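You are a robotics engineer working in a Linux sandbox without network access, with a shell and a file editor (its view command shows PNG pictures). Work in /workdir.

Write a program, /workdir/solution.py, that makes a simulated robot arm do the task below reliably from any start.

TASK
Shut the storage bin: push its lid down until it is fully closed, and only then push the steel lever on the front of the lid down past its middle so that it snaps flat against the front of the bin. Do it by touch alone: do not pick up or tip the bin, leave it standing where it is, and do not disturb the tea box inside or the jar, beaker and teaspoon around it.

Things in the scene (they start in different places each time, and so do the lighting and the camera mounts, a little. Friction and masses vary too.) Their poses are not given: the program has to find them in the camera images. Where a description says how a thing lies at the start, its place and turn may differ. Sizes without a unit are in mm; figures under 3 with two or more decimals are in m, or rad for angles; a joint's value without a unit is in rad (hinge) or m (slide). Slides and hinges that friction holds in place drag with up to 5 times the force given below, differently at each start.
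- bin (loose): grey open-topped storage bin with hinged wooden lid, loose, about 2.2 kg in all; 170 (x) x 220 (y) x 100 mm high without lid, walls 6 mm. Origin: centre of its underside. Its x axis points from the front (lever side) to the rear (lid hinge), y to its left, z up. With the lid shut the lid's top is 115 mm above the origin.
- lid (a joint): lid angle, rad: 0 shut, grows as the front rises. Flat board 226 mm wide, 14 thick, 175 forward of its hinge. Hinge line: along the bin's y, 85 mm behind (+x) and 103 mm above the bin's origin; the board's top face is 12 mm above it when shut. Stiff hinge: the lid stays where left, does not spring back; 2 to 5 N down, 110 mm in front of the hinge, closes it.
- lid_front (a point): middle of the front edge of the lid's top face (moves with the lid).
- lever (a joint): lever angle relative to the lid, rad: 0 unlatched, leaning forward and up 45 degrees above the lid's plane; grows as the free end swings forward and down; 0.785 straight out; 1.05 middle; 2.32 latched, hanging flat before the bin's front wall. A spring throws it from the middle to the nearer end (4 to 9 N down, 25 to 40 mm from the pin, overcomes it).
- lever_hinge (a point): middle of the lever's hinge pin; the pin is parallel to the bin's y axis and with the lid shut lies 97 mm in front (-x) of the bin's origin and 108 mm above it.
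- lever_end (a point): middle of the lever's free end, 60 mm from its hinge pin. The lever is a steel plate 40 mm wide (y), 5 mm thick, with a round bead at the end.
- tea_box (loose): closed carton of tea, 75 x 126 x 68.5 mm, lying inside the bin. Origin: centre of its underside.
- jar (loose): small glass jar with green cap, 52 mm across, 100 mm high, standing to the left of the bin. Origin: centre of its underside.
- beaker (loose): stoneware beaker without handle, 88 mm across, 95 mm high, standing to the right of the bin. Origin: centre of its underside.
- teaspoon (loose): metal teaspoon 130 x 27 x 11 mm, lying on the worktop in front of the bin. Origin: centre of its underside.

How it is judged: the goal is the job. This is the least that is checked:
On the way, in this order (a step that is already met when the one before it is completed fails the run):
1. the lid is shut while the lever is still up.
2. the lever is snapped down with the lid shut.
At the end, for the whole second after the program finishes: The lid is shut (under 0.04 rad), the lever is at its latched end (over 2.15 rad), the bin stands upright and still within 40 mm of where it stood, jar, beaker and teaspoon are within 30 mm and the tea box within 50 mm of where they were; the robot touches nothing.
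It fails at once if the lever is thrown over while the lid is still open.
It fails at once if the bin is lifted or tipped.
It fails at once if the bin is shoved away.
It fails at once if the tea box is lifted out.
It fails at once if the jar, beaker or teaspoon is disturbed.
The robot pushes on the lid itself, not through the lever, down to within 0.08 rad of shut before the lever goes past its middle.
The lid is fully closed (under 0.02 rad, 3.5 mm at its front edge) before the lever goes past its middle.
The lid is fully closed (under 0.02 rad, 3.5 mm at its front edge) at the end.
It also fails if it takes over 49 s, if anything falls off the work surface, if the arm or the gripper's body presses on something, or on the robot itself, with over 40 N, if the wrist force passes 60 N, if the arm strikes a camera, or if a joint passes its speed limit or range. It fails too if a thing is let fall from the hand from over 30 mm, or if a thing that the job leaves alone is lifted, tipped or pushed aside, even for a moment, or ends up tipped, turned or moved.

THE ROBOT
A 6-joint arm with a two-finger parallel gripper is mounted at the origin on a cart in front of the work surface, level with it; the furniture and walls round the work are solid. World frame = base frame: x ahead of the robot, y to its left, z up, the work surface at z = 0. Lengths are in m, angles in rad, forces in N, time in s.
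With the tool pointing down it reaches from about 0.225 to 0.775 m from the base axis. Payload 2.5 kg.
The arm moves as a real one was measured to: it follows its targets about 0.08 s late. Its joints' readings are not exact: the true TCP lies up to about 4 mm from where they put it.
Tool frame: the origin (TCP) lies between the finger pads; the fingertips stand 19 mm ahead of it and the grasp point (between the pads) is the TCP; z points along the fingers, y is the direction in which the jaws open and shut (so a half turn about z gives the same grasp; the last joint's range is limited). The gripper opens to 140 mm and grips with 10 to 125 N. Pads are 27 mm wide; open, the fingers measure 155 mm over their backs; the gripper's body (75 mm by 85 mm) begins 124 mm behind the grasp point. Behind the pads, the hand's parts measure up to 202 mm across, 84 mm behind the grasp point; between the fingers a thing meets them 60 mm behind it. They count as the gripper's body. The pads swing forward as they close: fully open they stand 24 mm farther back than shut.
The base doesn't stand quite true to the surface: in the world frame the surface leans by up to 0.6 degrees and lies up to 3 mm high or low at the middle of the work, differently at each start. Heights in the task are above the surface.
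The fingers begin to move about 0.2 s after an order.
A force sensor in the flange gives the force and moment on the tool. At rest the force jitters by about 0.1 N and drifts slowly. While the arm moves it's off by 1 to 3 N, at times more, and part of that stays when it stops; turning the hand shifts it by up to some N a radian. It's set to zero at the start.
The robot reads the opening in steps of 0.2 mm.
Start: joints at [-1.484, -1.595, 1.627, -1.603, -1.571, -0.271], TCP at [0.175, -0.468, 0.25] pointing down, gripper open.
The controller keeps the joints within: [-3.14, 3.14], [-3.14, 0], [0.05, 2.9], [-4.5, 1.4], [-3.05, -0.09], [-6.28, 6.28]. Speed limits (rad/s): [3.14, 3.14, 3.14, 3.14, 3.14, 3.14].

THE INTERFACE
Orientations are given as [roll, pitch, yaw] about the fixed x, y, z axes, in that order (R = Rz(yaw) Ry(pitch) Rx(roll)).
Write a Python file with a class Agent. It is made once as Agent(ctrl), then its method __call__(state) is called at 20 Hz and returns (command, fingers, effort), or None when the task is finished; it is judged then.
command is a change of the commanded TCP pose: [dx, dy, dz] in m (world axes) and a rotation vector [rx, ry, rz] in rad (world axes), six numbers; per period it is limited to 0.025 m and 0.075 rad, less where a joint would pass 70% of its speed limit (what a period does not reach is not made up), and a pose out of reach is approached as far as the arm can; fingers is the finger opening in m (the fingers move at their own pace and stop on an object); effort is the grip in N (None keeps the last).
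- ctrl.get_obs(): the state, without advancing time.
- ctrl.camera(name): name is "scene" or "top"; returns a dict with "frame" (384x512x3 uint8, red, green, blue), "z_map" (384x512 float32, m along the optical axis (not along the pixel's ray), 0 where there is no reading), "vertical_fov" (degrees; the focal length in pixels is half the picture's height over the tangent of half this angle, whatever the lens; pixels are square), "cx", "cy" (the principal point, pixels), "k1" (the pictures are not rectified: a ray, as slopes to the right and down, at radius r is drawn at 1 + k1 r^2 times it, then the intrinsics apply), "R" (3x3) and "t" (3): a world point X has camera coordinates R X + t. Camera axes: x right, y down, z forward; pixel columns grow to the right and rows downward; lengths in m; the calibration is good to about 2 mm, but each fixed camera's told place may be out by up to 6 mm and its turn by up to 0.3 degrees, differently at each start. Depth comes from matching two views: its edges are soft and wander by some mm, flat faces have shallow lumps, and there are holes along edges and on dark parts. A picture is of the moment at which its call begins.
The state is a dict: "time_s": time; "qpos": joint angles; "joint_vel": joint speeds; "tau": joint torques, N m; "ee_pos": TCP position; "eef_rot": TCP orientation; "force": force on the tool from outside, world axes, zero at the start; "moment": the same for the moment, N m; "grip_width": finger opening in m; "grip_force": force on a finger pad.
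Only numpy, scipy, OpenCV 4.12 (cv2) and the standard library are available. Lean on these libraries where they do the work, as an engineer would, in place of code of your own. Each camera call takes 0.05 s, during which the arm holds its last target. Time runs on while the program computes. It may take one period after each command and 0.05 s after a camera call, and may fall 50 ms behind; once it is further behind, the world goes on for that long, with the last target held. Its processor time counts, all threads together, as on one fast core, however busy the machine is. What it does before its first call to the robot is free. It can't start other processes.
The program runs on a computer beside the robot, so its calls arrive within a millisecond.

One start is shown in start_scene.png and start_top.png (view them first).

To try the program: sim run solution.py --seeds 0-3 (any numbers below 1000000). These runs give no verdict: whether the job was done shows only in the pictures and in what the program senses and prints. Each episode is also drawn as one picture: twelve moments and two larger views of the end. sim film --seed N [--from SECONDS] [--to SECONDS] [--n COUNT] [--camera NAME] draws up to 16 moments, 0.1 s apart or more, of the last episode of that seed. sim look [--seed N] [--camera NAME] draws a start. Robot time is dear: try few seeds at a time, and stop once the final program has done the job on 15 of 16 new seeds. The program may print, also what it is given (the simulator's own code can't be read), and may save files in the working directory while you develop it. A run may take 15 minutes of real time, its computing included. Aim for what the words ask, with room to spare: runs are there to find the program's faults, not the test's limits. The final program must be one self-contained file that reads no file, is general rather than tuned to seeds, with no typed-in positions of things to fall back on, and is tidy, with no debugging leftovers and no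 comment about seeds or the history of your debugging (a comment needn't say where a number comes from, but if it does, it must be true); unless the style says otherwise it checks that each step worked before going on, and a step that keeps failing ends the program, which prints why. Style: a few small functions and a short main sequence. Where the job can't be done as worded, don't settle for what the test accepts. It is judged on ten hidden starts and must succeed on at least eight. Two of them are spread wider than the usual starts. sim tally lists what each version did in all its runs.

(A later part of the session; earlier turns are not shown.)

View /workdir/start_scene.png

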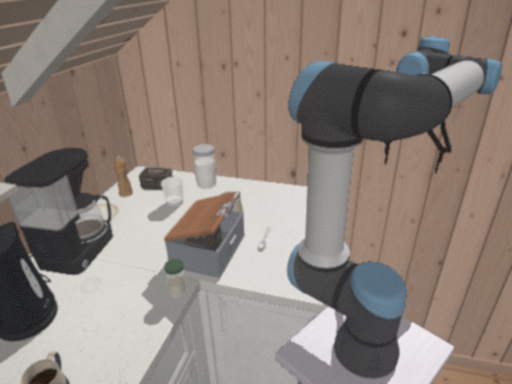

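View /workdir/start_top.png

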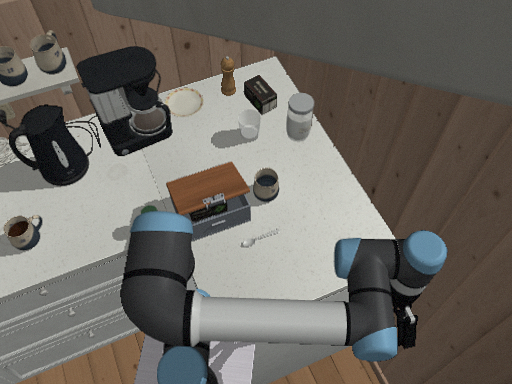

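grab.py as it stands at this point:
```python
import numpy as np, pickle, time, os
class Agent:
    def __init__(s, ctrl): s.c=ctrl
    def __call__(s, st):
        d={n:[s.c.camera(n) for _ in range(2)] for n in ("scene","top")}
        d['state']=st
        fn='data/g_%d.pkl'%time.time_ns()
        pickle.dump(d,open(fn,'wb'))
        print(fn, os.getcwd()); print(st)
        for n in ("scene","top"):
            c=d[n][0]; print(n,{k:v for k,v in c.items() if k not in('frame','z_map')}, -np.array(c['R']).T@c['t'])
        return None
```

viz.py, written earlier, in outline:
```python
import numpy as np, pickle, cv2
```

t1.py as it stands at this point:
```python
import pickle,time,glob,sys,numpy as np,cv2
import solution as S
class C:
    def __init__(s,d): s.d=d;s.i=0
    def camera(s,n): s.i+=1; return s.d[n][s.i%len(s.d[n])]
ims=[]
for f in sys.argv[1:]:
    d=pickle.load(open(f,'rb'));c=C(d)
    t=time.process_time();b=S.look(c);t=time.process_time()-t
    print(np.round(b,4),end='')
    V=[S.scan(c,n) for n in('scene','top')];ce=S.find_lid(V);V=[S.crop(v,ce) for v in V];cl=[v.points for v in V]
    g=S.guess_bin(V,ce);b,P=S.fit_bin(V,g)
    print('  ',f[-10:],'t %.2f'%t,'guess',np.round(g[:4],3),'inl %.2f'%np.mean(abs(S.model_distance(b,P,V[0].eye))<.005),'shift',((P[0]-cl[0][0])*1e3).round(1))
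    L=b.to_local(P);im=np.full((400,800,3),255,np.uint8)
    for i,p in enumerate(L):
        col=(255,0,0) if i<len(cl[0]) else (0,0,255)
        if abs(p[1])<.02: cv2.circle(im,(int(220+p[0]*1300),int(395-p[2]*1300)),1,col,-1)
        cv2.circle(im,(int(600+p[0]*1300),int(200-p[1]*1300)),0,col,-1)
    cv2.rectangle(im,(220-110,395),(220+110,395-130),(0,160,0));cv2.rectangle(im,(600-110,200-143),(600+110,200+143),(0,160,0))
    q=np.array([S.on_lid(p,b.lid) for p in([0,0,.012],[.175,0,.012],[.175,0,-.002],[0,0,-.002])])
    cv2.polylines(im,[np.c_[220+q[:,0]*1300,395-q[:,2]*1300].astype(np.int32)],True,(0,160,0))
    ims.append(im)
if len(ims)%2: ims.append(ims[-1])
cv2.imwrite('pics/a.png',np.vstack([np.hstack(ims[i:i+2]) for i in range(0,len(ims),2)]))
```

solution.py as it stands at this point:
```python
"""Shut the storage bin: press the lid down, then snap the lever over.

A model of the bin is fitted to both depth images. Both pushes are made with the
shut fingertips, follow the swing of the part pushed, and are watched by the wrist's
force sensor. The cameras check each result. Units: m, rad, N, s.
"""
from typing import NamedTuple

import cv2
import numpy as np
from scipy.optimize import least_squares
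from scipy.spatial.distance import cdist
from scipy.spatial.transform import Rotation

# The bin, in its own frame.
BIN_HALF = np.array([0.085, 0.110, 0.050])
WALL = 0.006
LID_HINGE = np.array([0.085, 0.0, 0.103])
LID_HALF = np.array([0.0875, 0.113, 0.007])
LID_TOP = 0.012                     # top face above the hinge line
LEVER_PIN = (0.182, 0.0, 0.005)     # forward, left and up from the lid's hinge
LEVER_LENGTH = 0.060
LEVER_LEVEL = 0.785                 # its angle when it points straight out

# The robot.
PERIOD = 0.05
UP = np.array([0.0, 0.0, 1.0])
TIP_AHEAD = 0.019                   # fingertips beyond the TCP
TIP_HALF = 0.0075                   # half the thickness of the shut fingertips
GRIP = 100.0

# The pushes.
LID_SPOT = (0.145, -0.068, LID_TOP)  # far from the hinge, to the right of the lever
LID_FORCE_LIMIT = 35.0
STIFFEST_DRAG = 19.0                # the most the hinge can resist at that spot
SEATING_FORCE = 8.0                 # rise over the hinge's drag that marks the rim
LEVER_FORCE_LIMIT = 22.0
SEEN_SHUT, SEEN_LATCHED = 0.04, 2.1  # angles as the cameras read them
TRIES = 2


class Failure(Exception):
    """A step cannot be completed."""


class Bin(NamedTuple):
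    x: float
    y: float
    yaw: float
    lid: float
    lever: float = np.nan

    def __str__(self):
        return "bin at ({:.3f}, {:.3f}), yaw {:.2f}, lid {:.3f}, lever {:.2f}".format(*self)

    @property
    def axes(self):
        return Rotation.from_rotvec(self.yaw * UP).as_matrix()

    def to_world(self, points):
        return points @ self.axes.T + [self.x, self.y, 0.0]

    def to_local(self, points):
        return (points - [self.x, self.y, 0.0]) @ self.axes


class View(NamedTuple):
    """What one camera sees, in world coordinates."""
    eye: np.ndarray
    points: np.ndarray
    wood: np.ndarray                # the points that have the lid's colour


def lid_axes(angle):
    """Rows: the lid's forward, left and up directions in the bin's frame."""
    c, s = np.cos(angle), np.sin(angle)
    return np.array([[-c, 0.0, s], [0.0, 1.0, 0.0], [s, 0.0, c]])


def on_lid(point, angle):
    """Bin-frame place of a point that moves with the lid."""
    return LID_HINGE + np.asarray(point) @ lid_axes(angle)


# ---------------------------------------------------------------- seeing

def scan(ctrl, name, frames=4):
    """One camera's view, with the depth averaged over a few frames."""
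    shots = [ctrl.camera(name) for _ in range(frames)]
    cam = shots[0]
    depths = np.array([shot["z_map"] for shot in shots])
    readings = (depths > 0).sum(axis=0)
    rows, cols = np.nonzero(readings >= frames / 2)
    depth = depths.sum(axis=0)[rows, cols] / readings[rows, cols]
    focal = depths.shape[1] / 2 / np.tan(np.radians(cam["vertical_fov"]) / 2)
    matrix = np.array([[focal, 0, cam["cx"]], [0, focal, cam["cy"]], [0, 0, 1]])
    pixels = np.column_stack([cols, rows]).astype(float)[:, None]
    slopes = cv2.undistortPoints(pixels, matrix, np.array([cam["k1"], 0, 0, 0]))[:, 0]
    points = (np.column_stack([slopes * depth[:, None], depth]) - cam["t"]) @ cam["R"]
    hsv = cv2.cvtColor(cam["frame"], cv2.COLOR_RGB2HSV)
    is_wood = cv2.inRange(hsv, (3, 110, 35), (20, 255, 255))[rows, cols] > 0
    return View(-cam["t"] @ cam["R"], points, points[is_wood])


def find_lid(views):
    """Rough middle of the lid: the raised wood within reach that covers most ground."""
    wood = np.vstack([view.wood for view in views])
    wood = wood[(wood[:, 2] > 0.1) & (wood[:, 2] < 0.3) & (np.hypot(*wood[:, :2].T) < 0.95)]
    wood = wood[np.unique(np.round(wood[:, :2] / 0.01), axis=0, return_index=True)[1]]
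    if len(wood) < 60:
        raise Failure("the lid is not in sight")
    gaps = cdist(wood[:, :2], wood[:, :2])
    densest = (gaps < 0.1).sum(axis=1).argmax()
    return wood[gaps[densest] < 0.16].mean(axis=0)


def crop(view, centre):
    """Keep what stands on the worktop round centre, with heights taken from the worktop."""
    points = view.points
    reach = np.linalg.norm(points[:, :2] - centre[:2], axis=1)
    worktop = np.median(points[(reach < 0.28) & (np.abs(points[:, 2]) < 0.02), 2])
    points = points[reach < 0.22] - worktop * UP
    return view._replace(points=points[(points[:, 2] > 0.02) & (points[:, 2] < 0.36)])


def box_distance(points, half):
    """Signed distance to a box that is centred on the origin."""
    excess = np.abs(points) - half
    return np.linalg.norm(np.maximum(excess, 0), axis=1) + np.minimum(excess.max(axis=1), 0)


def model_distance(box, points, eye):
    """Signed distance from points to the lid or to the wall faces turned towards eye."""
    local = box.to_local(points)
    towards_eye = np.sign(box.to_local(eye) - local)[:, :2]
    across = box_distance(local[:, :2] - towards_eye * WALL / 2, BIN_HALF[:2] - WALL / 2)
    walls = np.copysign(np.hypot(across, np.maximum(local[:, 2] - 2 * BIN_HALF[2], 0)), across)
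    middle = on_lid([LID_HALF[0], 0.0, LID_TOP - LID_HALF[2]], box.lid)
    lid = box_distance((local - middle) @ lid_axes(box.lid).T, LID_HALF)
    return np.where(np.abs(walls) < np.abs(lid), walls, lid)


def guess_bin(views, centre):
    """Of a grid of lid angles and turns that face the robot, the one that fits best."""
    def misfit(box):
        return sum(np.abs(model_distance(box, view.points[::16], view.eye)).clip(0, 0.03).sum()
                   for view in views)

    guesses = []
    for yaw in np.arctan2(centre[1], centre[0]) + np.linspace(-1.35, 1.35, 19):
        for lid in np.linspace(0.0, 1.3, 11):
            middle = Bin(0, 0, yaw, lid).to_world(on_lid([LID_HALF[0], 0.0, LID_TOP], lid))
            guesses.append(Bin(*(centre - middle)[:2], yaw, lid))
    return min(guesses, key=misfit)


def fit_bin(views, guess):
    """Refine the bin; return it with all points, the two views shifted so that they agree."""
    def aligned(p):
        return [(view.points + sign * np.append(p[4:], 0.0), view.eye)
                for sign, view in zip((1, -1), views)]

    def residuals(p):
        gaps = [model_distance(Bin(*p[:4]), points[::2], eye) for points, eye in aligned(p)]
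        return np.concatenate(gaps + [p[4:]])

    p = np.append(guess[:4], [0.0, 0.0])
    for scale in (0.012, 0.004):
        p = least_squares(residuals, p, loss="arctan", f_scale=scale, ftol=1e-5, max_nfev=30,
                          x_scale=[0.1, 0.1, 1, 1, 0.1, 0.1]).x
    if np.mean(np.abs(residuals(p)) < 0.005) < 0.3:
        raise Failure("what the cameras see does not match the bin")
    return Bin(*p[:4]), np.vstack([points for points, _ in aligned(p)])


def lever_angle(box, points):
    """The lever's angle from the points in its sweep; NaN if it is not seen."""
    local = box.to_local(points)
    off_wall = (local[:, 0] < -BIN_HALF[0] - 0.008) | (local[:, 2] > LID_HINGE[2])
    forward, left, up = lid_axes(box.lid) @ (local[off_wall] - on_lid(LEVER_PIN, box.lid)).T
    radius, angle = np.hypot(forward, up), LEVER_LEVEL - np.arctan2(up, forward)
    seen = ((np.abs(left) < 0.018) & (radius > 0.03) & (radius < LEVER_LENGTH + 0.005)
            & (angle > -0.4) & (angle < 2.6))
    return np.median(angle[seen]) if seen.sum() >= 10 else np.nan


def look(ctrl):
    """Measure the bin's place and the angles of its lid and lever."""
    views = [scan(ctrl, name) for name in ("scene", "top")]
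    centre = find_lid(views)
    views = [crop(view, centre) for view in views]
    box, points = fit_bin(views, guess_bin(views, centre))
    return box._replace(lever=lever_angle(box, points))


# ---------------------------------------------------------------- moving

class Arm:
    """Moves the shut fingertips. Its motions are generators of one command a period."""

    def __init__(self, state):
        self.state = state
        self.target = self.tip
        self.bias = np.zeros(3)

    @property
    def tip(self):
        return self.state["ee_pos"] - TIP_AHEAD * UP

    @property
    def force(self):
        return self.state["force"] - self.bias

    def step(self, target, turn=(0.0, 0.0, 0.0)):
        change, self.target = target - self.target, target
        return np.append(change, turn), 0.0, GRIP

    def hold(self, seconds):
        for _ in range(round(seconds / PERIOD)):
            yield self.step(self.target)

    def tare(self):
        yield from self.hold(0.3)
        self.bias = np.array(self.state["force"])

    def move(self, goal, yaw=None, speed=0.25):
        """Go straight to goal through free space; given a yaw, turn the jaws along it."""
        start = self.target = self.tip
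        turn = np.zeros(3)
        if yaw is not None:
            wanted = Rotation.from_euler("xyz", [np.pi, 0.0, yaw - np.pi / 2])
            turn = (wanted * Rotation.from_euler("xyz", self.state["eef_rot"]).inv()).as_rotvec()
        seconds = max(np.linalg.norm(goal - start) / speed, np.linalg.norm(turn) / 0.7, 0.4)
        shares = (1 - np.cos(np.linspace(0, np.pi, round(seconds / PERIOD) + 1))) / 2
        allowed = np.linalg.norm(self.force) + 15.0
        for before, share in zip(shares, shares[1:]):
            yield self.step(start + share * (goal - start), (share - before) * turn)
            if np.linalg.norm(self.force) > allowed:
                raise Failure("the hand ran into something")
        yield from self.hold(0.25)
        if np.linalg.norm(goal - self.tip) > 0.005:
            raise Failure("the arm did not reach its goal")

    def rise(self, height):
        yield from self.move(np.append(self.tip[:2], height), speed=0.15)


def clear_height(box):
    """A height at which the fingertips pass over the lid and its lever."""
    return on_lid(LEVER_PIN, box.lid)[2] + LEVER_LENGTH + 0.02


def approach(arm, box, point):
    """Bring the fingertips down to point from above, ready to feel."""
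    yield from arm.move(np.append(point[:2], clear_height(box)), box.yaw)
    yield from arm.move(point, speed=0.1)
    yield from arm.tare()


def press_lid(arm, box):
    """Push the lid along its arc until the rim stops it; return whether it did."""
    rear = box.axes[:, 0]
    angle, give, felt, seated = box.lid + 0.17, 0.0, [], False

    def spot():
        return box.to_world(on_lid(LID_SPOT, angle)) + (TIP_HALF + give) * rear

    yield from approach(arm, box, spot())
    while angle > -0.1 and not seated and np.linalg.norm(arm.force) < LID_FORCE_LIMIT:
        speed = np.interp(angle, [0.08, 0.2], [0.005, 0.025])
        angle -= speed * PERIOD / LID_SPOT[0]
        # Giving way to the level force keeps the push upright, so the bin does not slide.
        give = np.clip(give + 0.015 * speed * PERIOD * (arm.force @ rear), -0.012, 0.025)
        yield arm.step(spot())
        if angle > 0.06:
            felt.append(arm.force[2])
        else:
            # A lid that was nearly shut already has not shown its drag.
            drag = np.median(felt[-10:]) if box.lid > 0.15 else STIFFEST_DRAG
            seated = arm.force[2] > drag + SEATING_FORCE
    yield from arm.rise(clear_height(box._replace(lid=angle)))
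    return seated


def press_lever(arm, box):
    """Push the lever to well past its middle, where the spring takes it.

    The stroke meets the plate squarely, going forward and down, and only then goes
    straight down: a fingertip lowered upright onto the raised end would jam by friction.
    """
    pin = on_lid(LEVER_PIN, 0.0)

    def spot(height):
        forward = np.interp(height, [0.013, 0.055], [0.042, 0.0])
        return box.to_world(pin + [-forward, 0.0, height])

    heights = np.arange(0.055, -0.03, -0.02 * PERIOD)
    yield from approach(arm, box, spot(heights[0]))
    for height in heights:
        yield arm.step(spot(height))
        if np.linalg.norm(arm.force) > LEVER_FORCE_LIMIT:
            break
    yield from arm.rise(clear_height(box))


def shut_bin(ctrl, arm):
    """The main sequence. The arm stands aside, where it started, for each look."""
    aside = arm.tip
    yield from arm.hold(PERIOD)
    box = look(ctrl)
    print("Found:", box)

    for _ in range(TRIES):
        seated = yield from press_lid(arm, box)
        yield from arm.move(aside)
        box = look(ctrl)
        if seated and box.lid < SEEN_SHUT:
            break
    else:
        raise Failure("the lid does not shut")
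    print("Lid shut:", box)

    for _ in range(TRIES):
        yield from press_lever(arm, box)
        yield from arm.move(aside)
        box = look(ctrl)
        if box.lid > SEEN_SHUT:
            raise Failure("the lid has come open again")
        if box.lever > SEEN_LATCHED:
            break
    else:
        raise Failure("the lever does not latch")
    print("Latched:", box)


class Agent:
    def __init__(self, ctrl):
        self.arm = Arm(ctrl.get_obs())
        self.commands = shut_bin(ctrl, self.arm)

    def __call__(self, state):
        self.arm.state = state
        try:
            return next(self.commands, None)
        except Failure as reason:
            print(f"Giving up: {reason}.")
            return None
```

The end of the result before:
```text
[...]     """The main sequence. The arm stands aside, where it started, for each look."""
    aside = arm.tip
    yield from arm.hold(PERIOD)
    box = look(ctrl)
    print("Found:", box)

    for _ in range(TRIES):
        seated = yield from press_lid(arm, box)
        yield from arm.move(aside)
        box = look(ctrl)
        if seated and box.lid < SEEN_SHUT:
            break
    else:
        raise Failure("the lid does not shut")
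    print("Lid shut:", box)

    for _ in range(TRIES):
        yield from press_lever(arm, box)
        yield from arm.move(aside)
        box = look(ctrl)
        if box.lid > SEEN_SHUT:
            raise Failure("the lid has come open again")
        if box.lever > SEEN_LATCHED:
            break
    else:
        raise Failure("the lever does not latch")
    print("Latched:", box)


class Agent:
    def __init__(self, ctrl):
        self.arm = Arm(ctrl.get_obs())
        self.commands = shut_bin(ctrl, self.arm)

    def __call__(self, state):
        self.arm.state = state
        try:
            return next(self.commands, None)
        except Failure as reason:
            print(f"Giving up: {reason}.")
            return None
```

```bash
cd /workdir; sim run grab.py --seeds 106 >/dev/null; sim run grab.py --seeds 200-215 | tail -1; cat > t2.py <<'E'
import pickle,sys,numpy as np
import solution as S
class C:
    def __init__(s,d): s.d=d;s.i=0
    def camera(s,n): s.i+=1; return s.d[n][s.i%len(s.d[n])]
for f in sys.argv[1:]:
    c=C(pickle.load(open(f,'rb')))
    try:
        V=[S.scan(c,n) for n in('scene','top')];ce=S.find_lid(V);V=[S.crop(v,ce) for v in V]
        g=S.guess_bin(V,ce);b,P=S.fit_bin(V,g);b=b._replace(lever=S.lever_angle(b,P));n=len(V[0].points)
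        i=[abs(S.model_distance(b,p,v.eye))<.005 for p,v in zip((P[:n],P[n:]),V)]
        print(f[-9:],b,'| guess err',np.round(np.subtract(g[:4],b[:4]),3),'inl %.2f'%np.concatenate(i).mean(),[int(k.sum()) for k in i],'shift',((P[0]-V[0].points[0])[:2]*1e3).round(1))
    except S.Failure as e: print(f,'FAIL',e,ce)
E
python3 t2.py data/g_*.pkl
```

```text
16 run
54986.pkl bin at (0.606, -0.313), yaw -0.62, lid 0.301, lever 0.02 | guess err [ 0.001  0.003 -0.002 -0.041] inl 0.35 [1826, 3547] shift [-2.1 -3.1]
56687.pkl bin at (0.538, -0.130), yaw 0.41, lid 0.341, lever -0.00 | guess err [ 0.    -0.003 -0.046  0.049] inl 0.69 [2660, 3697] shift [ 0.3 -3.5]
21600.pkl bin at (0.639, -0.075), yaw -0.32, lid 0.307, lever -0.03 | guess err [-0.001  0.003  0.054  0.083] inl 0.60 [2369, 3423] shift [-2.1 -2.4]
59978.pkl bin at (0.609, 0.007), yaw -0.43, lid 0.569, lever 0.07 | guess err [-0.002  0.006 -0.006 -0.049] inl 0.56 [2782, 2926] shift [-3.6  7.2]
76773.pkl bin at (0.576, -0.044), yaw -0.28, lid 0.575, lever -0.02 | guess err [ 0.002  0.004  0.061 -0.055] inl 0.57 [2839, 2681] shift [-2.3  1.6]
93601.pkl bin at (0.569, -0.025), yaw -0.23, lid 0.464, lever 0.01 | guess err [0.    0.004 0.044 0.056] inl 0.60 [2661, 3108] shift [ 3.8 -0.3]
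02629.pkl bin at (0.632, -0.049), yaw 0.21, lid 0.357, lever 0.00 | guess err [-0.    -0.001  0.014  0.033] inl 0.61 [2522, 3060] shift [ 1.1 -1.5]
65547.pkl bin at (0.620, -0.102), yaw -0.01, lid 0.498, lever 0.03 | guess err [-0.003  0.005  0.003  0.022] inl 0.55 [2248, 2539] shift [ 2.9 -0.7]
56348.pkl bin at (0.605, -0.062), yaw 0.06, lid 0.411, lever -0.06 | guess err [ 0.001  0.006  0.005 -0.021] inl 0.59 [2562, 2914] shift [-3.1  5.7]
30308.pkl bin at (0.615, -0.084), yaw 0.10, lid 0.311, lever -0.06 | guess err [-0.003 -0.001  0.063  0.079] inl 0.64 [2521, 3252] shift [-2.3  2.5]
73808.pkl bin at (0.602, -0.020), yaw -0.50, lid 0.343, lever 0.01 | guess err [-0.001  0.006  0.017  0.047] inl 0.62 [2337, 3552] shift [-0.6 -4.4]
43184.pkl bin at (0.561, -0.117), yaw -0.21, lid 0.629, lever 0.02 | guess err [-0.002  0.004  0.006  0.021] inl 0.55 [2994, 2541] shift [-1.7 -5.9]
41264.pkl bin at (0.577, -0.092), yaw -0.13, lid 0.330, lever 0.03 | guess err [-0.004  0.002 -0.029  0.06 ] inl 0.61 [2676, 3257] shift [-2.6  0.3]
09959.pkl bin at (0.587, -0.212), yaw -0.19, lid 0.401, lever 0.06 | guess err [ 0.002  0.004  0.    -0.011] inl 0.59 [2161, 3044] shift [4.8 0.8]
29926.pkl bin at (0.583, -0.045), yaw 0.21, lid 0.442, lever 0.01 | guess err [ 0.001 -0.     0.013 -0.052] inl 0.59 [2611, 2953] shift [-3.2  3.7]
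10396.pkl bin at (0.567, -0.115), yaw 0.31, lid 0.489, lever 0.01 | guess err [-0.003 -0.003 -0.05   0.031] inl 0.58 [2436, 2933] shift [-4.  -1.3]
02447.pkl bin at (0.597, -0.224), yaw -0.11, lid 0.573, lever -0.01 | guess err [ 0.    -0.     0.063 -0.053] inl 0.53 [2129, 2542] shift [-0.8  1.5]
```

```bash
cd /workdir; python3 - <<'E'
s=open('solution.py').read()
def rep(a,b):
    global s
    assert s.count(a)==1,a
    s=s.replace(a,b)
rep("if np.mean(np.abs(residuals(p)) < 0.005) < 0.3:","if np.sum(np.abs(residuals(p)) < 0.005) < MIN_MATCHES:")
rep('''SEEN_SHUT, SEEN_LATCHED = 0.04, 2.1  # angles as the cameras read them
TRIES = 2
''','''TRIES = 2

# The checks by camera.
MIN_MATCHES = 800                   # fitted points that must lie on the model
SEEN_SHUT = 0.04                    # a coarse check: the rim is found by touch
SEEN_LATCHED = 2.1
''')
open('solution.py','w').write(s)
E
cat > t3.py <<'E'
import pickle,sys,copy,warnings,numpy as np
import solution as S
from viz import cloud
class C:
    def __init__(s,d): s.d=d;s.i=0
    def camera(s,n): s.i+=1; return s.d[n][s.i%len(s.d[n])]
def cast(g):
    def f(d,b):
        for n in('scene','top'):
            for c in d[n]: c['frame']=np.clip(c['frame']*np.array(g),0,255).astype(np.uint8)
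    return f
def hide(sc,tp):
    def f(d,b):
        for n,t in(('scene',sc),('top',tp)):
            for c in d[n]:
                L=b.to_local(cloud(c));c['z_map']=np.where(t(L),0,c['z_map'])
    return f
T={'warm':cast([1.1,1,.82]),'cold':cast([.92,1,1.12]),'dark':cast([.55]*3),'bright':cast([1.4]*3),
 'right40':hide(lambda L:L[...,1]<-.02,lambda L:L[...,1]<-.02),'topleft50':hide(lambda L:L[...,1]>9,lambda L:L[...,1]>0),'noscene':hide(lambda L:L[...,1]<.13,lambda L:L[...,1]<-.07)}
R={k:[] for k in T}
for f in sys.argv[1:]:
    d=pickle.load(open(f,'rb'));b=S.look(C(d))
    for k,t in T.items():
        e=copy.deepcopy(d);t(e,b)
        try: R[k].append(np.abs(np.subtract(S.look(C(e))[:4],b[:4])))
        except S.Failure as x: print(k,b,x)
for k in R: print(k,np.max(R[k],0).round(4))
E
OMP_NUM_THREADS=1 python3 t3.py data/g_*.pkl data/s?.pkl
```

```text
cold bin at (0.620, -0.102), yaw -0.01, lid 0.498, lever 0.03 the lid is not in sight
cold bin at (0.587, -0.212), yaw -0.19, lid 0.401, lever 0.06 the lid is not in sight
cold bin at (0.567, -0.115), yaw 0.31, lid 0.489, lever 0.01 the lid is not in sight
warm [0.0001 0.0009 0.0016 0.0016]
cold [0.0001 0.0004 0.0015 0.0012]
dark [0.0001 0.0003 0.0008 0.0007]
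bright [0.0001 0.0003 0.002  0.0005]
right40 [0.0426 0.0956 0.0546 0.0883]
topleft50 [0.0295 0.0752 0.0085 0.873 ]
noscene [0.1385 0.1572 0.0921 0.0941]
```

```bash
cd /workdir; python3 - <<'E'
s=open('solution.py').read()
def rep(a,b):
    global s
    assert s.count(a)==1,a
    s=s.replace(a,b)
rep("(3, 110, 35), (20, 255, 255)","(2, 85, 35), (20, 255, 255)")
rep('''    """Of a grid of lid angles and turns that face the robot, the one that fits best."""
''','''    """The best fit among a grid of bins that face the robot.

    The grid also steps sideways, since centre is off when the arm hides part of the lid.
    """
''')
rep('''    guesses = []
    for yaw in np.arctan2(centre[1], centre[0]) + np.linspace(-1.35, 1.35, 19):
        for lid in np.linspace(0.0, 1.3, 11):
            middle = Bin(0, 0, yaw, lid).to_world(on_lid([LID_HALF[0], 0.0, LID_TOP], lid))
            guesses.append(Bin(*(centre - middle)[:2], yaw, lid))
''','''    yaws = np.arctan2(centre[1], centre[0]) + np.linspace(-1.35, 1.35, 19)
    guesses = []
    for yaw, lid, left in product(yaws, np.linspace(0.0, 1.2, 9), np.linspace(-0.06, 0.06, 5)):
        seen = Bin(0, 0, yaw, lid).to_world(on_lid([LID_HALF[0], left, LID_TOP], lid))
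        guesses.append(Bin(*(centre - seen)[:2], yaw, lid))
''')
rep("from typing import","from itertools import product\nfrom typing import")
open('solution.py','w').write(s)
E
sed -i 's/print(k,np.max(R\[k\],0).round(4))/print(k,np.max(R[k],0).round(4),"bad",[i for i,r in enumerate(R[k]) if max(r[:2])>.01])/' t3.py
export OMP_NUM_THREADS=1; python3 t3.py data/g_*.pkl data/s?.pkl; python3 t2.py data/g_*.pkl data/r*_[12].pkl; python3 t1.py data/s0.pkl
```

```text
warm [0.0003 0.0007 0.0063 0.0969] bad []
cold [0.0002 0.0006 0.006  0.0965] bad []
dark [0.0003 0.0006 0.0059 0.0964] bad []
bright [0.0001 0.0006 0.0013 0.0014] bad []
right40 [0.0565 0.0962 0.1416 0.0953] bad [0, 1, 2, 3, 4, 5, 6, 7, 8, 9, 10, 11, 12, 13, 14, 15, 16, 17, 19, 20, 21, 22]
topleft50 [0.0007 0.0026 0.0101 0.0097] bad []
noscene [0.0657 0.0909 0.0486 0.0977] bad [0, 1, 2, 3, 4, 5, 6, 7, 8, 9, 10, 11, 12, 13, 14, 15, 16, 17, 18, 19, 20, 21, 22]
54986.pkl bin at (0.606, -0.313), yaw -0.62, lid 0.301, lever 0.02 | guess err [-0.     0.002 -0.004 -0.001] inl 0.35 [1831, 3546] shift [-2.1 -3.1]
56687.pkl bin at (0.538, -0.129), yaw 0.41, lid 0.342, lever 0.00 | guess err [ 0.003 -0.003 -0.049 -0.042] inl 0.69 [2662, 3698] shift [ 0.3 -3.4]
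21600.pkl bin at (0.639, -0.074), yaw -0.32, lid 0.307, lever -0.03 | guess err [ 0.001  0.002  0.054 -0.007] inl 0.60 [2368, 3431] shift [-2.  -2.4]
59978.pkl bin at (0.609, 0.007), yaw -0.43, lid 0.569, lever 0.07 | guess err [-0.005  0.009 -0.005  0.031] inl 0.57 [2780, 2932] shift [-3.6  7.2]
76773.pkl bin at (0.576, -0.044), yaw -0.28, lid 0.575, lever -0.02 | guess err [-0.002  0.006  0.062  0.025] inl 0.58 [2839, 2679] shift [-2.2  1.7]
93601.pkl bin at (0.569, -0.025), yaw -0.23, lid 0.465, lever 0.01 | guess err [ 0.003  0.004  0.044 -0.015] inl 0.60 [2661, 3105] shift [ 3.8 -0.3]
02629.pkl bin at (0.632, -0.049), yaw 0.21, lid 0.357, lever 0.00 | guess err [ 0.003 -0.     0.014 -0.057] inl 0.61 [2524, 3059] shift [ 1.1 -1.6]
65547.pkl bin at (0.620, -0.102), yaw -0.00, lid 0.497, lever 0.02 | guess err [-0.001  0.002 -0.002 -0.047] inl 0.55 [2248, 2541] shift [ 2.8 -0.8]
56348.pkl bin at (0.604, -0.062), yaw 0.05, lid 0.410, lever -0.06 | guess err [-0.003  0.005  0.003  0.04 ] inl 0.59 [2564, 2914] shift [-3.1  6. ]
30308.pkl bin at (0.615, -0.085), yaw 0.10, lid 0.311, lever -0.06 | guess err [ 0.    -0.002  0.06  -0.011] inl 0.64 [2520, 3249] shift [-2.3  2. ]
73808.pkl bin at (0.602, -0.020), yaw -0.50, lid 0.344, lever 0.01 | guess err [ 0.002  0.005  0.019 -0.044] inl 0.62 [2336, 3547] shift [-0.8 -4.4]
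43184.pkl bin at (0.561, -0.117), yaw -0.21, lid 0.629, lever 0.02 | guess err [-0.     0.004  0.007 -0.029] inl 0.55 [2992, 2542] shift [-1.7 -5.9]
41264.pkl bin at (0.577, -0.092), yaw -0.13, lid 0.330, lever 0.02 | guess err [-0.001  0.002 -0.029 -0.03 ] inl 0.61 [2676, 3260] shift [-2.6  0.3]
09959.pkl bin at (0.587, -0.212), yaw -0.19, lid 0.402, lever 0.06 | guess err [-0.002  0.003 -0.003  0.048] inl 0.59 [2160, 3041] shift [4.8 0.7]
29926.pkl bin at (0.583, -0.045), yaw 0.21, lid 0.443, lever 0.01 | guess err [-0.001 -0.001  0.012  0.007] inl 0.59 [2611, 2953] shift [-3.   3.4]
10396.pkl bin at (0.567, -0.115), yaw 0.30, lid 0.488, lever 0.01 | guess err [-0.    -0.003 -0.052 -0.038] inl 0.58 [2436, 2933] shift [-4.  -1.2]
02447.pkl bin at (0.598, -0.224), yaw -0.11, lid 0.573, lever -0.01 | guess err [-0.005 -0.     0.061  0.027] inl 0.53 [2124, 2544] shift [-0.8  1.3]
414_1.pkl bin at (0.564, -0.068), yaw -0.33, lid -0.000, lever 0.00 | guess err [0.005 0.    0.058 0.   ] inl 0.76 [3585, 4075] shift [4.6 0.3]
414_2.pkl bin at (0.563, -0.068), yaw -0.33, lid -0.001, lever 2.29 | guess err [ 0.005 -0.     0.058  0.001] inl 0.75 [3454, 4068] shift [ 4.3 -0. ]
822_1.pkl bin at (0.633, -0.057), yaw 0.32, lid -0.011, lever -0.05 | guess err [0.001 0.002 0.045 0.011] inl 0.74 [3108, 3821] shift [-4.4  2.1]
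822_2.pkl bin at (0.632, -0.054), yaw 0.33, lid -0.011, lever 2.28 | guess err [ 0.002 -0.     0.036  0.011] inl 0.73 [3020, 3910] shift [-5.8  4.5]
817_1.pkl bin at (0.604, -0.077), yaw -0.57, lid -0.002, lever 0.01 | guess err [ 0.006 -0.001 -0.004  0.002] inl 0.75 [3168, 3978] shift [ 1.4 -4.8]
817_2.pkl bin at (0.604, -0.076), yaw -0.57, lid -0.003, lever 2.28 | guess err [ 0.004 -0.001 -0.004  0.003] inl 0.73 [3008, 3979] shift [ 1.3 -4.8]
048_1.pkl bin at (0.674, -0.021), yaw -0.43, lid -0.004, lever -0.02 | guess err [ 0.002  0.001 -0.045  0.004] inl 0.70 [3033, 3466] shift [-4.8 -0.9]
048_2.pkl bin at (0.674, -0.021), yaw -0.44, lid -0.004, lever 2.27 | guess err [ 0.003  0.001 -0.043  0.004] inl 0.70 [2889, 3613] shift [-5.  -0.5]
705_1.pkl bin at (0.590, -0.078), yaw -0.19, lid 0.003, lever 0.02 | guess err [ 0.001  0.001  0.06  -0.003] inl 0.73 [3427, 3766] shift [-1.8 -2.3]
705_2.pkl bin at (0.590, -0.079), yaw -0.19, lid 0.006, lever 2.29 | guess err [ 0.002  0.002  0.061 -0.006] inl 0.72 [3340, 3738] shift [-1.7 -2.4]
302_1.pkl bin at (0.597, -0.064), yaw -0.38, lid -0.011, lever -0.04 | guess err [ 0.001  0.    -0.027  0.011] inl 0.75 [3272, 4115] shift [-3.9 -1.6]
302_2.pkl bin at (0.597, -0.063), yaw -0.37, lid -0.009, lever -0.03 | guess err [ 0.003  0.001 -0.028  0.009] inl 0.75 [3295, 4069] shift [-4.  -1.7]
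669_1.pkl bin at (0.590, -0.079), yaw -0.19, lid 0.002, lever 0.02 | guess err [ 0.001  0.002  0.065 -0.002] inl 0.73 [3428, 3778] shift [-1.7 -2.7]
669_2.pkl bin at (0.589, -0.079), yaw -0.19, lid 0.003, lever 2.28 | guess err [ 0.001  0.002  0.064 -0.003] inl 0.73 [3318, 3862] shift [-1.9 -2.2]
340_1.pkl bin at (0.597, -0.064), yaw -0.38, lid -0.015, lever -0.04 | guess err [ 0.003  0.002 -0.025  0.015] inl 0.75 [3267, 4043] shift [-3.8 -2. ]
340_2.pkl bin at (0.597, -0.063), yaw -0.38, lid -0.012, lever 2.27 | guess err [ 0.004  0.001 -0.025  0.012] inl 0.73 [3166, 4053] shift [-3.7 -1.7]
014_1.pkl bin at (0.604, -0.076), yaw -0.57, lid -0.004, lever -0.01 | guess err [ 0.004 -0.001 -0.001  0.004] inl 0.74 [3146, 3950] shift [ 1.1 -5.3]
014_2.pkl bin at (0.604, -0.076), yaw -0.58, lid -0.005, lever 2.28 | guess err [0.005 0.    0.003 0.005] inl 0.73 [2986, 3968] shift [ 1.3 -5.3]
[ 0.5637 -0.0681 -0.3262  0.3127  0.0041]   ata/s0.pkl t 0.61 guess [ 0.565 -0.064 -0.263  0.3  ] inl 0.61 shift [4.1 0.1 0. ]
```

```bash
cd /workdir; python3 - <<'E'
s=open('solution.py').read()
def rep(a,b):
    global s
    assert s.count(a)==1,a
    s=s.replace(a,b)
a=s.index('def model_distance');b=s.index('def guess_bin')
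s=s[:a]+'''def model_distance(box, points, eye):
    """Signed distance from points to those faces of the walls and lid that look towards eye."""
    local = box.to_local(points)
    sight = box.to_local(eye) - local
    off_wall = box_distance(local[:, :2] - np.sign(sight[:, :2]) * WALL / 2,
                            BIN_HALF[:2] - WALL / 2)
    to_wall = np.hypot(off_wall, np.maximum(local[:, 2] - 2 * BIN_HALF[2], 0))
    axes = lid_axes(box.lid)
    board = (local - LID_HINGE) @ axes.T - [LID_HALF[0], 0.0, LID_TOP - LID_HALF[2]]
    off_lid = board[:, 2] - np.sign(sight @ axes[2]) * LID_HALF[2]
    to_lid = np.hypot(off_lid, np.maximum(box_distance(board[:, :2], LID_HALF[:2]), 0))
    return np.where(to_wall < to_lid, np.copysign(to_wall, off_wall), np.copysign(to_lid, off_lid))


'''+s[b:]
rep('''    for scale in (0.012, 0.004):
        p = least_squares(residuals, p, loss="arctan", f_scale=scale, ftol=1e-5, max_nfev=30,
                          x_scale=[0.1, 0.1, 1, 1, 0.1, 0.1]).x
''','''    limits = np.array([np.inf] * 4 + [CAMERA_ERROR] * 2)
    for scale in (0.012, 0.004):
        p = least_squares(residuals, p, bounds=(-limits, limits), loss="arctan", f_scale=scale,
                          x_scale=[0.1, 0.1, 1, 1, 0.1, 0.1], ftol=1e-5, max_nfev=30).x
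''')
rep("# The checks by camera.\n","# The cameras.\nCAMERA_ERROR = 0.012                # the most a view is shifted to agree with the other\n")
open('solution.py','w').write(s)
E
export OMP_NUM_THREADS=1; python3 t3.py data/g_*.pkl data/s?.pkl; python3 t2.py data/g_*.pkl data/r*_[12].pkl | cut -c1-70,110-; python3 t1.py data/s?.pkl
```

```text
warm [0.0001 0.0006 0.002  0.0123] bad []
cold [0.0002 0.0006 0.0012 0.001 ] bad []
dark [0.0002 0.0006 0.0018 0.0005] bad []
bright [0.0001 0.0006 0.0017 0.0008] bad []
right40 [0.0429 0.0956 0.0524 0.0173] bad [0, 1, 2, 3, 4, 5, 6, 7, 8, 9, 10, 11, 12, 13, 14, 15, 17, 18, 19, 20, 21, 22]
topleft50 [0.0009 0.0059 0.0091 0.0181] bad []
noscene [0.0483 0.0846 0.0706 0.0205] bad [0, 1, 2, 3, 4, 5, 6, 7, 8, 9, 10, 11, 12, 13, 14, 15, 16, 17, 18, 19, 20, 21, 22]
54986.pkl bin at (0.606, -0.313), yaw -0.62, lid 0.299, lever 0.01 | ginl 0.33 [1699, 3386] shift [-2.1 -3.3]
56687.pkl bin at (0.538, -0.129), yaw 0.41, lid 0.341, lever -0.01 | ginl 0.65 [2513, 3512] shift [ 0.4 -3.6]
21600.pkl bin at (0.639, -0.074), yaw -0.32, lid 0.304, lever -0.05 |  inl 0.57 [2246, 3271] shift [-2.  -2.5]
59978.pkl bin at (0.609, 0.007), yaw -0.43, lid 0.573, lever 0.08 | gunl 0.54 [2663, 2770] shift [-3.8  7.3]
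76773.pkl bin at (0.576, -0.044), yaw -0.28, lid 0.579, lever -0.01 |  inl 0.54 [2671, 2537] shift [-2.4  1.6]
93601.pkl bin at (0.569, -0.025), yaw -0.23, lid 0.462, lever 0.00 | ginl 0.56 [2476, 2944] shift [ 3.8 -0.5]
02629.pkl bin at (0.632, -0.049), yaw 0.21, lid 0.355, lever -0.01 | ginl 0.58 [2383, 2922] shift [ 1.1 -1.8]
65547.pkl bin at (0.620, -0.102), yaw -0.00, lid 0.494, lever 0.01 | ginl 0.51 [2054, 2427] shift [ 2.9 -0.7]
56348.pkl bin at (0.604, -0.062), yaw 0.06, lid 0.408, lever -0.07 | ginl 0.56 [2438, 2779] shift [-3.   6.1]
30308.pkl bin at (0.615, -0.085), yaw 0.10, lid 0.309, lever -0.07 | ginl 0.61 [2402, 3121] shift [-2.2  1.7]
73808.pkl bin at (0.602, -0.020), yaw -0.50, lid 0.342, lever 0.01 | ginl 0.59 [2214, 3388] shift [-0.8 -4.6]
43184.pkl bin at (0.561, -0.117), yaw -0.21, lid 0.631, lever 0.03 | ginl 0.52 [2817, 2392] shift [-1.9 -6. ]
41264.pkl bin at (0.577, -0.092), yaw -0.13, lid 0.329, lever 0.02 | ginl 0.58 [2532, 3094] shift [-2.6  0.1]
09959.pkl bin at (0.587, -0.212), yaw -0.19, lid 0.400, lever 0.05 | ginl 0.56 [2008, 2909] shift [4.8 0.6]
29926.pkl bin at (0.583, -0.045), yaw 0.21, lid 0.440, lever 0.00 | gunl 0.56 [2456, 2830] shift [-3.   3.4]
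10396.pkl bin at (0.566, -0.115), yaw 0.31, lid 0.486, lever 0.00 | gunl 0.54 [2297, 2751] shift [-3.9 -1.2]
02447.pkl bin at (0.597, -0.224), yaw -0.11, lid 0.575, lever -0.01 |  inl 0.50 [2046, 2383] shift [-1.1  1.2]
414_1.pkl bin at (0.563, -0.068), yaw -0.33, lid -0.002, lever -0.01 |l 0.73 [3433, 3900] shift [ 4.4 -0. ]
414_2.pkl bin at (0.563, -0.068), yaw -0.33, lid -0.003, lever 2.30 |  inl 0.71 [3290, 3899] shift [ 4.1 -0.3]
822_1.pkl bin at (0.632, -0.055), yaw 0.32, lid -0.012, lever -0.06 |  0.71 [2980, 3737] shift [-4.9  3.3]
822_2.pkl bin at (0.631, -0.055), yaw 0.32, lid -0.013, lever 2.29 | g0.71 [2903, 3794] shift [-5.5  3.6]
817_1.pkl bin at (0.604, -0.077), yaw -0.57, lid -0.003, lever -0.00 |] inl 0.72 [3022, 3812] shift [ 1.1 -5.3]
817_2.pkl bin at (0.603, -0.076), yaw -0.57, lid -0.005, lever 2.29 |  inl 0.70 [2882, 3806] shift [ 1.1 -5.1]
048_1.pkl bin at (0.674, -0.021), yaw -0.43, lid -0.006, lever -0.04 |] inl 0.68 [2910, 3336] shift [-5. -1.]
048_2.pkl bin at (0.674, -0.021), yaw -0.44, lid -0.006, lever 2.27 |  inl 0.67 [2794, 3471] shift [-5.1 -0.6]
705_1.pkl bin at (0.589, -0.078), yaw -0.19, lid 0.001, lever 0.01 | ginl 0.71 [3300, 3614] shift [-2.  -2.6]
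705_2.pkl bin at (0.589, -0.078), yaw -0.19, lid 0.004, lever 2.29 | ginl 0.69 [3187, 3581] shift [-1.8 -2.3]
302_1.pkl bin at (0.597, -0.063), yaw -0.38, lid -0.012, lever -0.04 |] inl 0.73 [3156, 3974] shift [-4.  -1.9]
302_2.pkl bin at (0.597, -0.063), yaw -0.37, lid -0.010, lever -0.04 |] inl 0.72 [3170, 3903] shift [-4.1 -1.9]
669_1.pkl bin at (0.590, -0.079), yaw -0.19, lid 0.000, lever 0.00 | ginl 0.71 [3300, 3640] shift [-1.8 -2.7]
669_2.pkl bin at (0.589, -0.078), yaw -0.19, lid 0.001, lever 2.28 | ginl 0.70 [3194, 3705] shift [-2.1 -2.2]
340_1.pkl bin at (0.597, -0.063), yaw -0.38, lid -0.016, lever -0.05 |] inl 0.72 [3157, 3904] shift [-3.9 -2. ]
340_2.pkl bin at (0.597, -0.063), yaw -0.38, lid -0.013, lever 2.28 |  inl 0.71 [3064, 3915] shift [-3.8 -2. ]
014_1.pkl bin at (0.604, -0.076), yaw -0.57, lid -0.005, lever -0.02 |] inl 0.71 [3006, 3794] shift [ 1.2 -5.1]
014_2.pkl bin at (0.603, -0.077), yaw -0.58, lid -0.007, lever 2.28 |  0.70 [2862, 3813] shift [ 1.6 -4.8]
[ 0.5637 -0.0681 -0.3269  0.3104 -0.0042]   ata/s0.pkl t 0.61 guess [ 0.565 -0.064 -0.263  0.3  ] inl 0.58 shift [ 4.2 -0.   0. ]
[ 0.6326 -0.0547  0.3187  0.5497 -0.0206]   ata/s1.pkl t 0.66 guess [ 0.626 -0.054  0.377  0.6  ] inl 0.50 shift [-5.3  4.1  0. ]
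[ 0.6036 -0.0777 -0.581   0.4151 -0.0293]   ata/s2.pkl t 0.49 guess [ 0.606 -0.072 -0.577  0.45 ] inl 0.52 shift [ 3.7 -2.5  0. ]
[ 0.5897 -0.0787 -0.1934  0.2978  0.0558]   ata/s3.pkl t 0.47 guess [ 0.586 -0.075 -0.127  0.3  ] inl 0.58 shift [-2.2 -2.4  0. ]
[ 0.5972 -0.0634 -0.374   0.5343 -0.0486]   ata/s4.pkl t 0.45 guess [ 0.601 -0.06  -0.405  0.45 ] inl 0.50 shift [-3.5 -1.   0. ]
[ 0.6746 -0.0205 -0.4383  0.4694 -0.092 ]   ata/s5.pkl t 0.41 guess [ 0.673 -0.017 -0.482  0.45 ] inl 0.48 shift [-4.2 -0.9  0. ]
```

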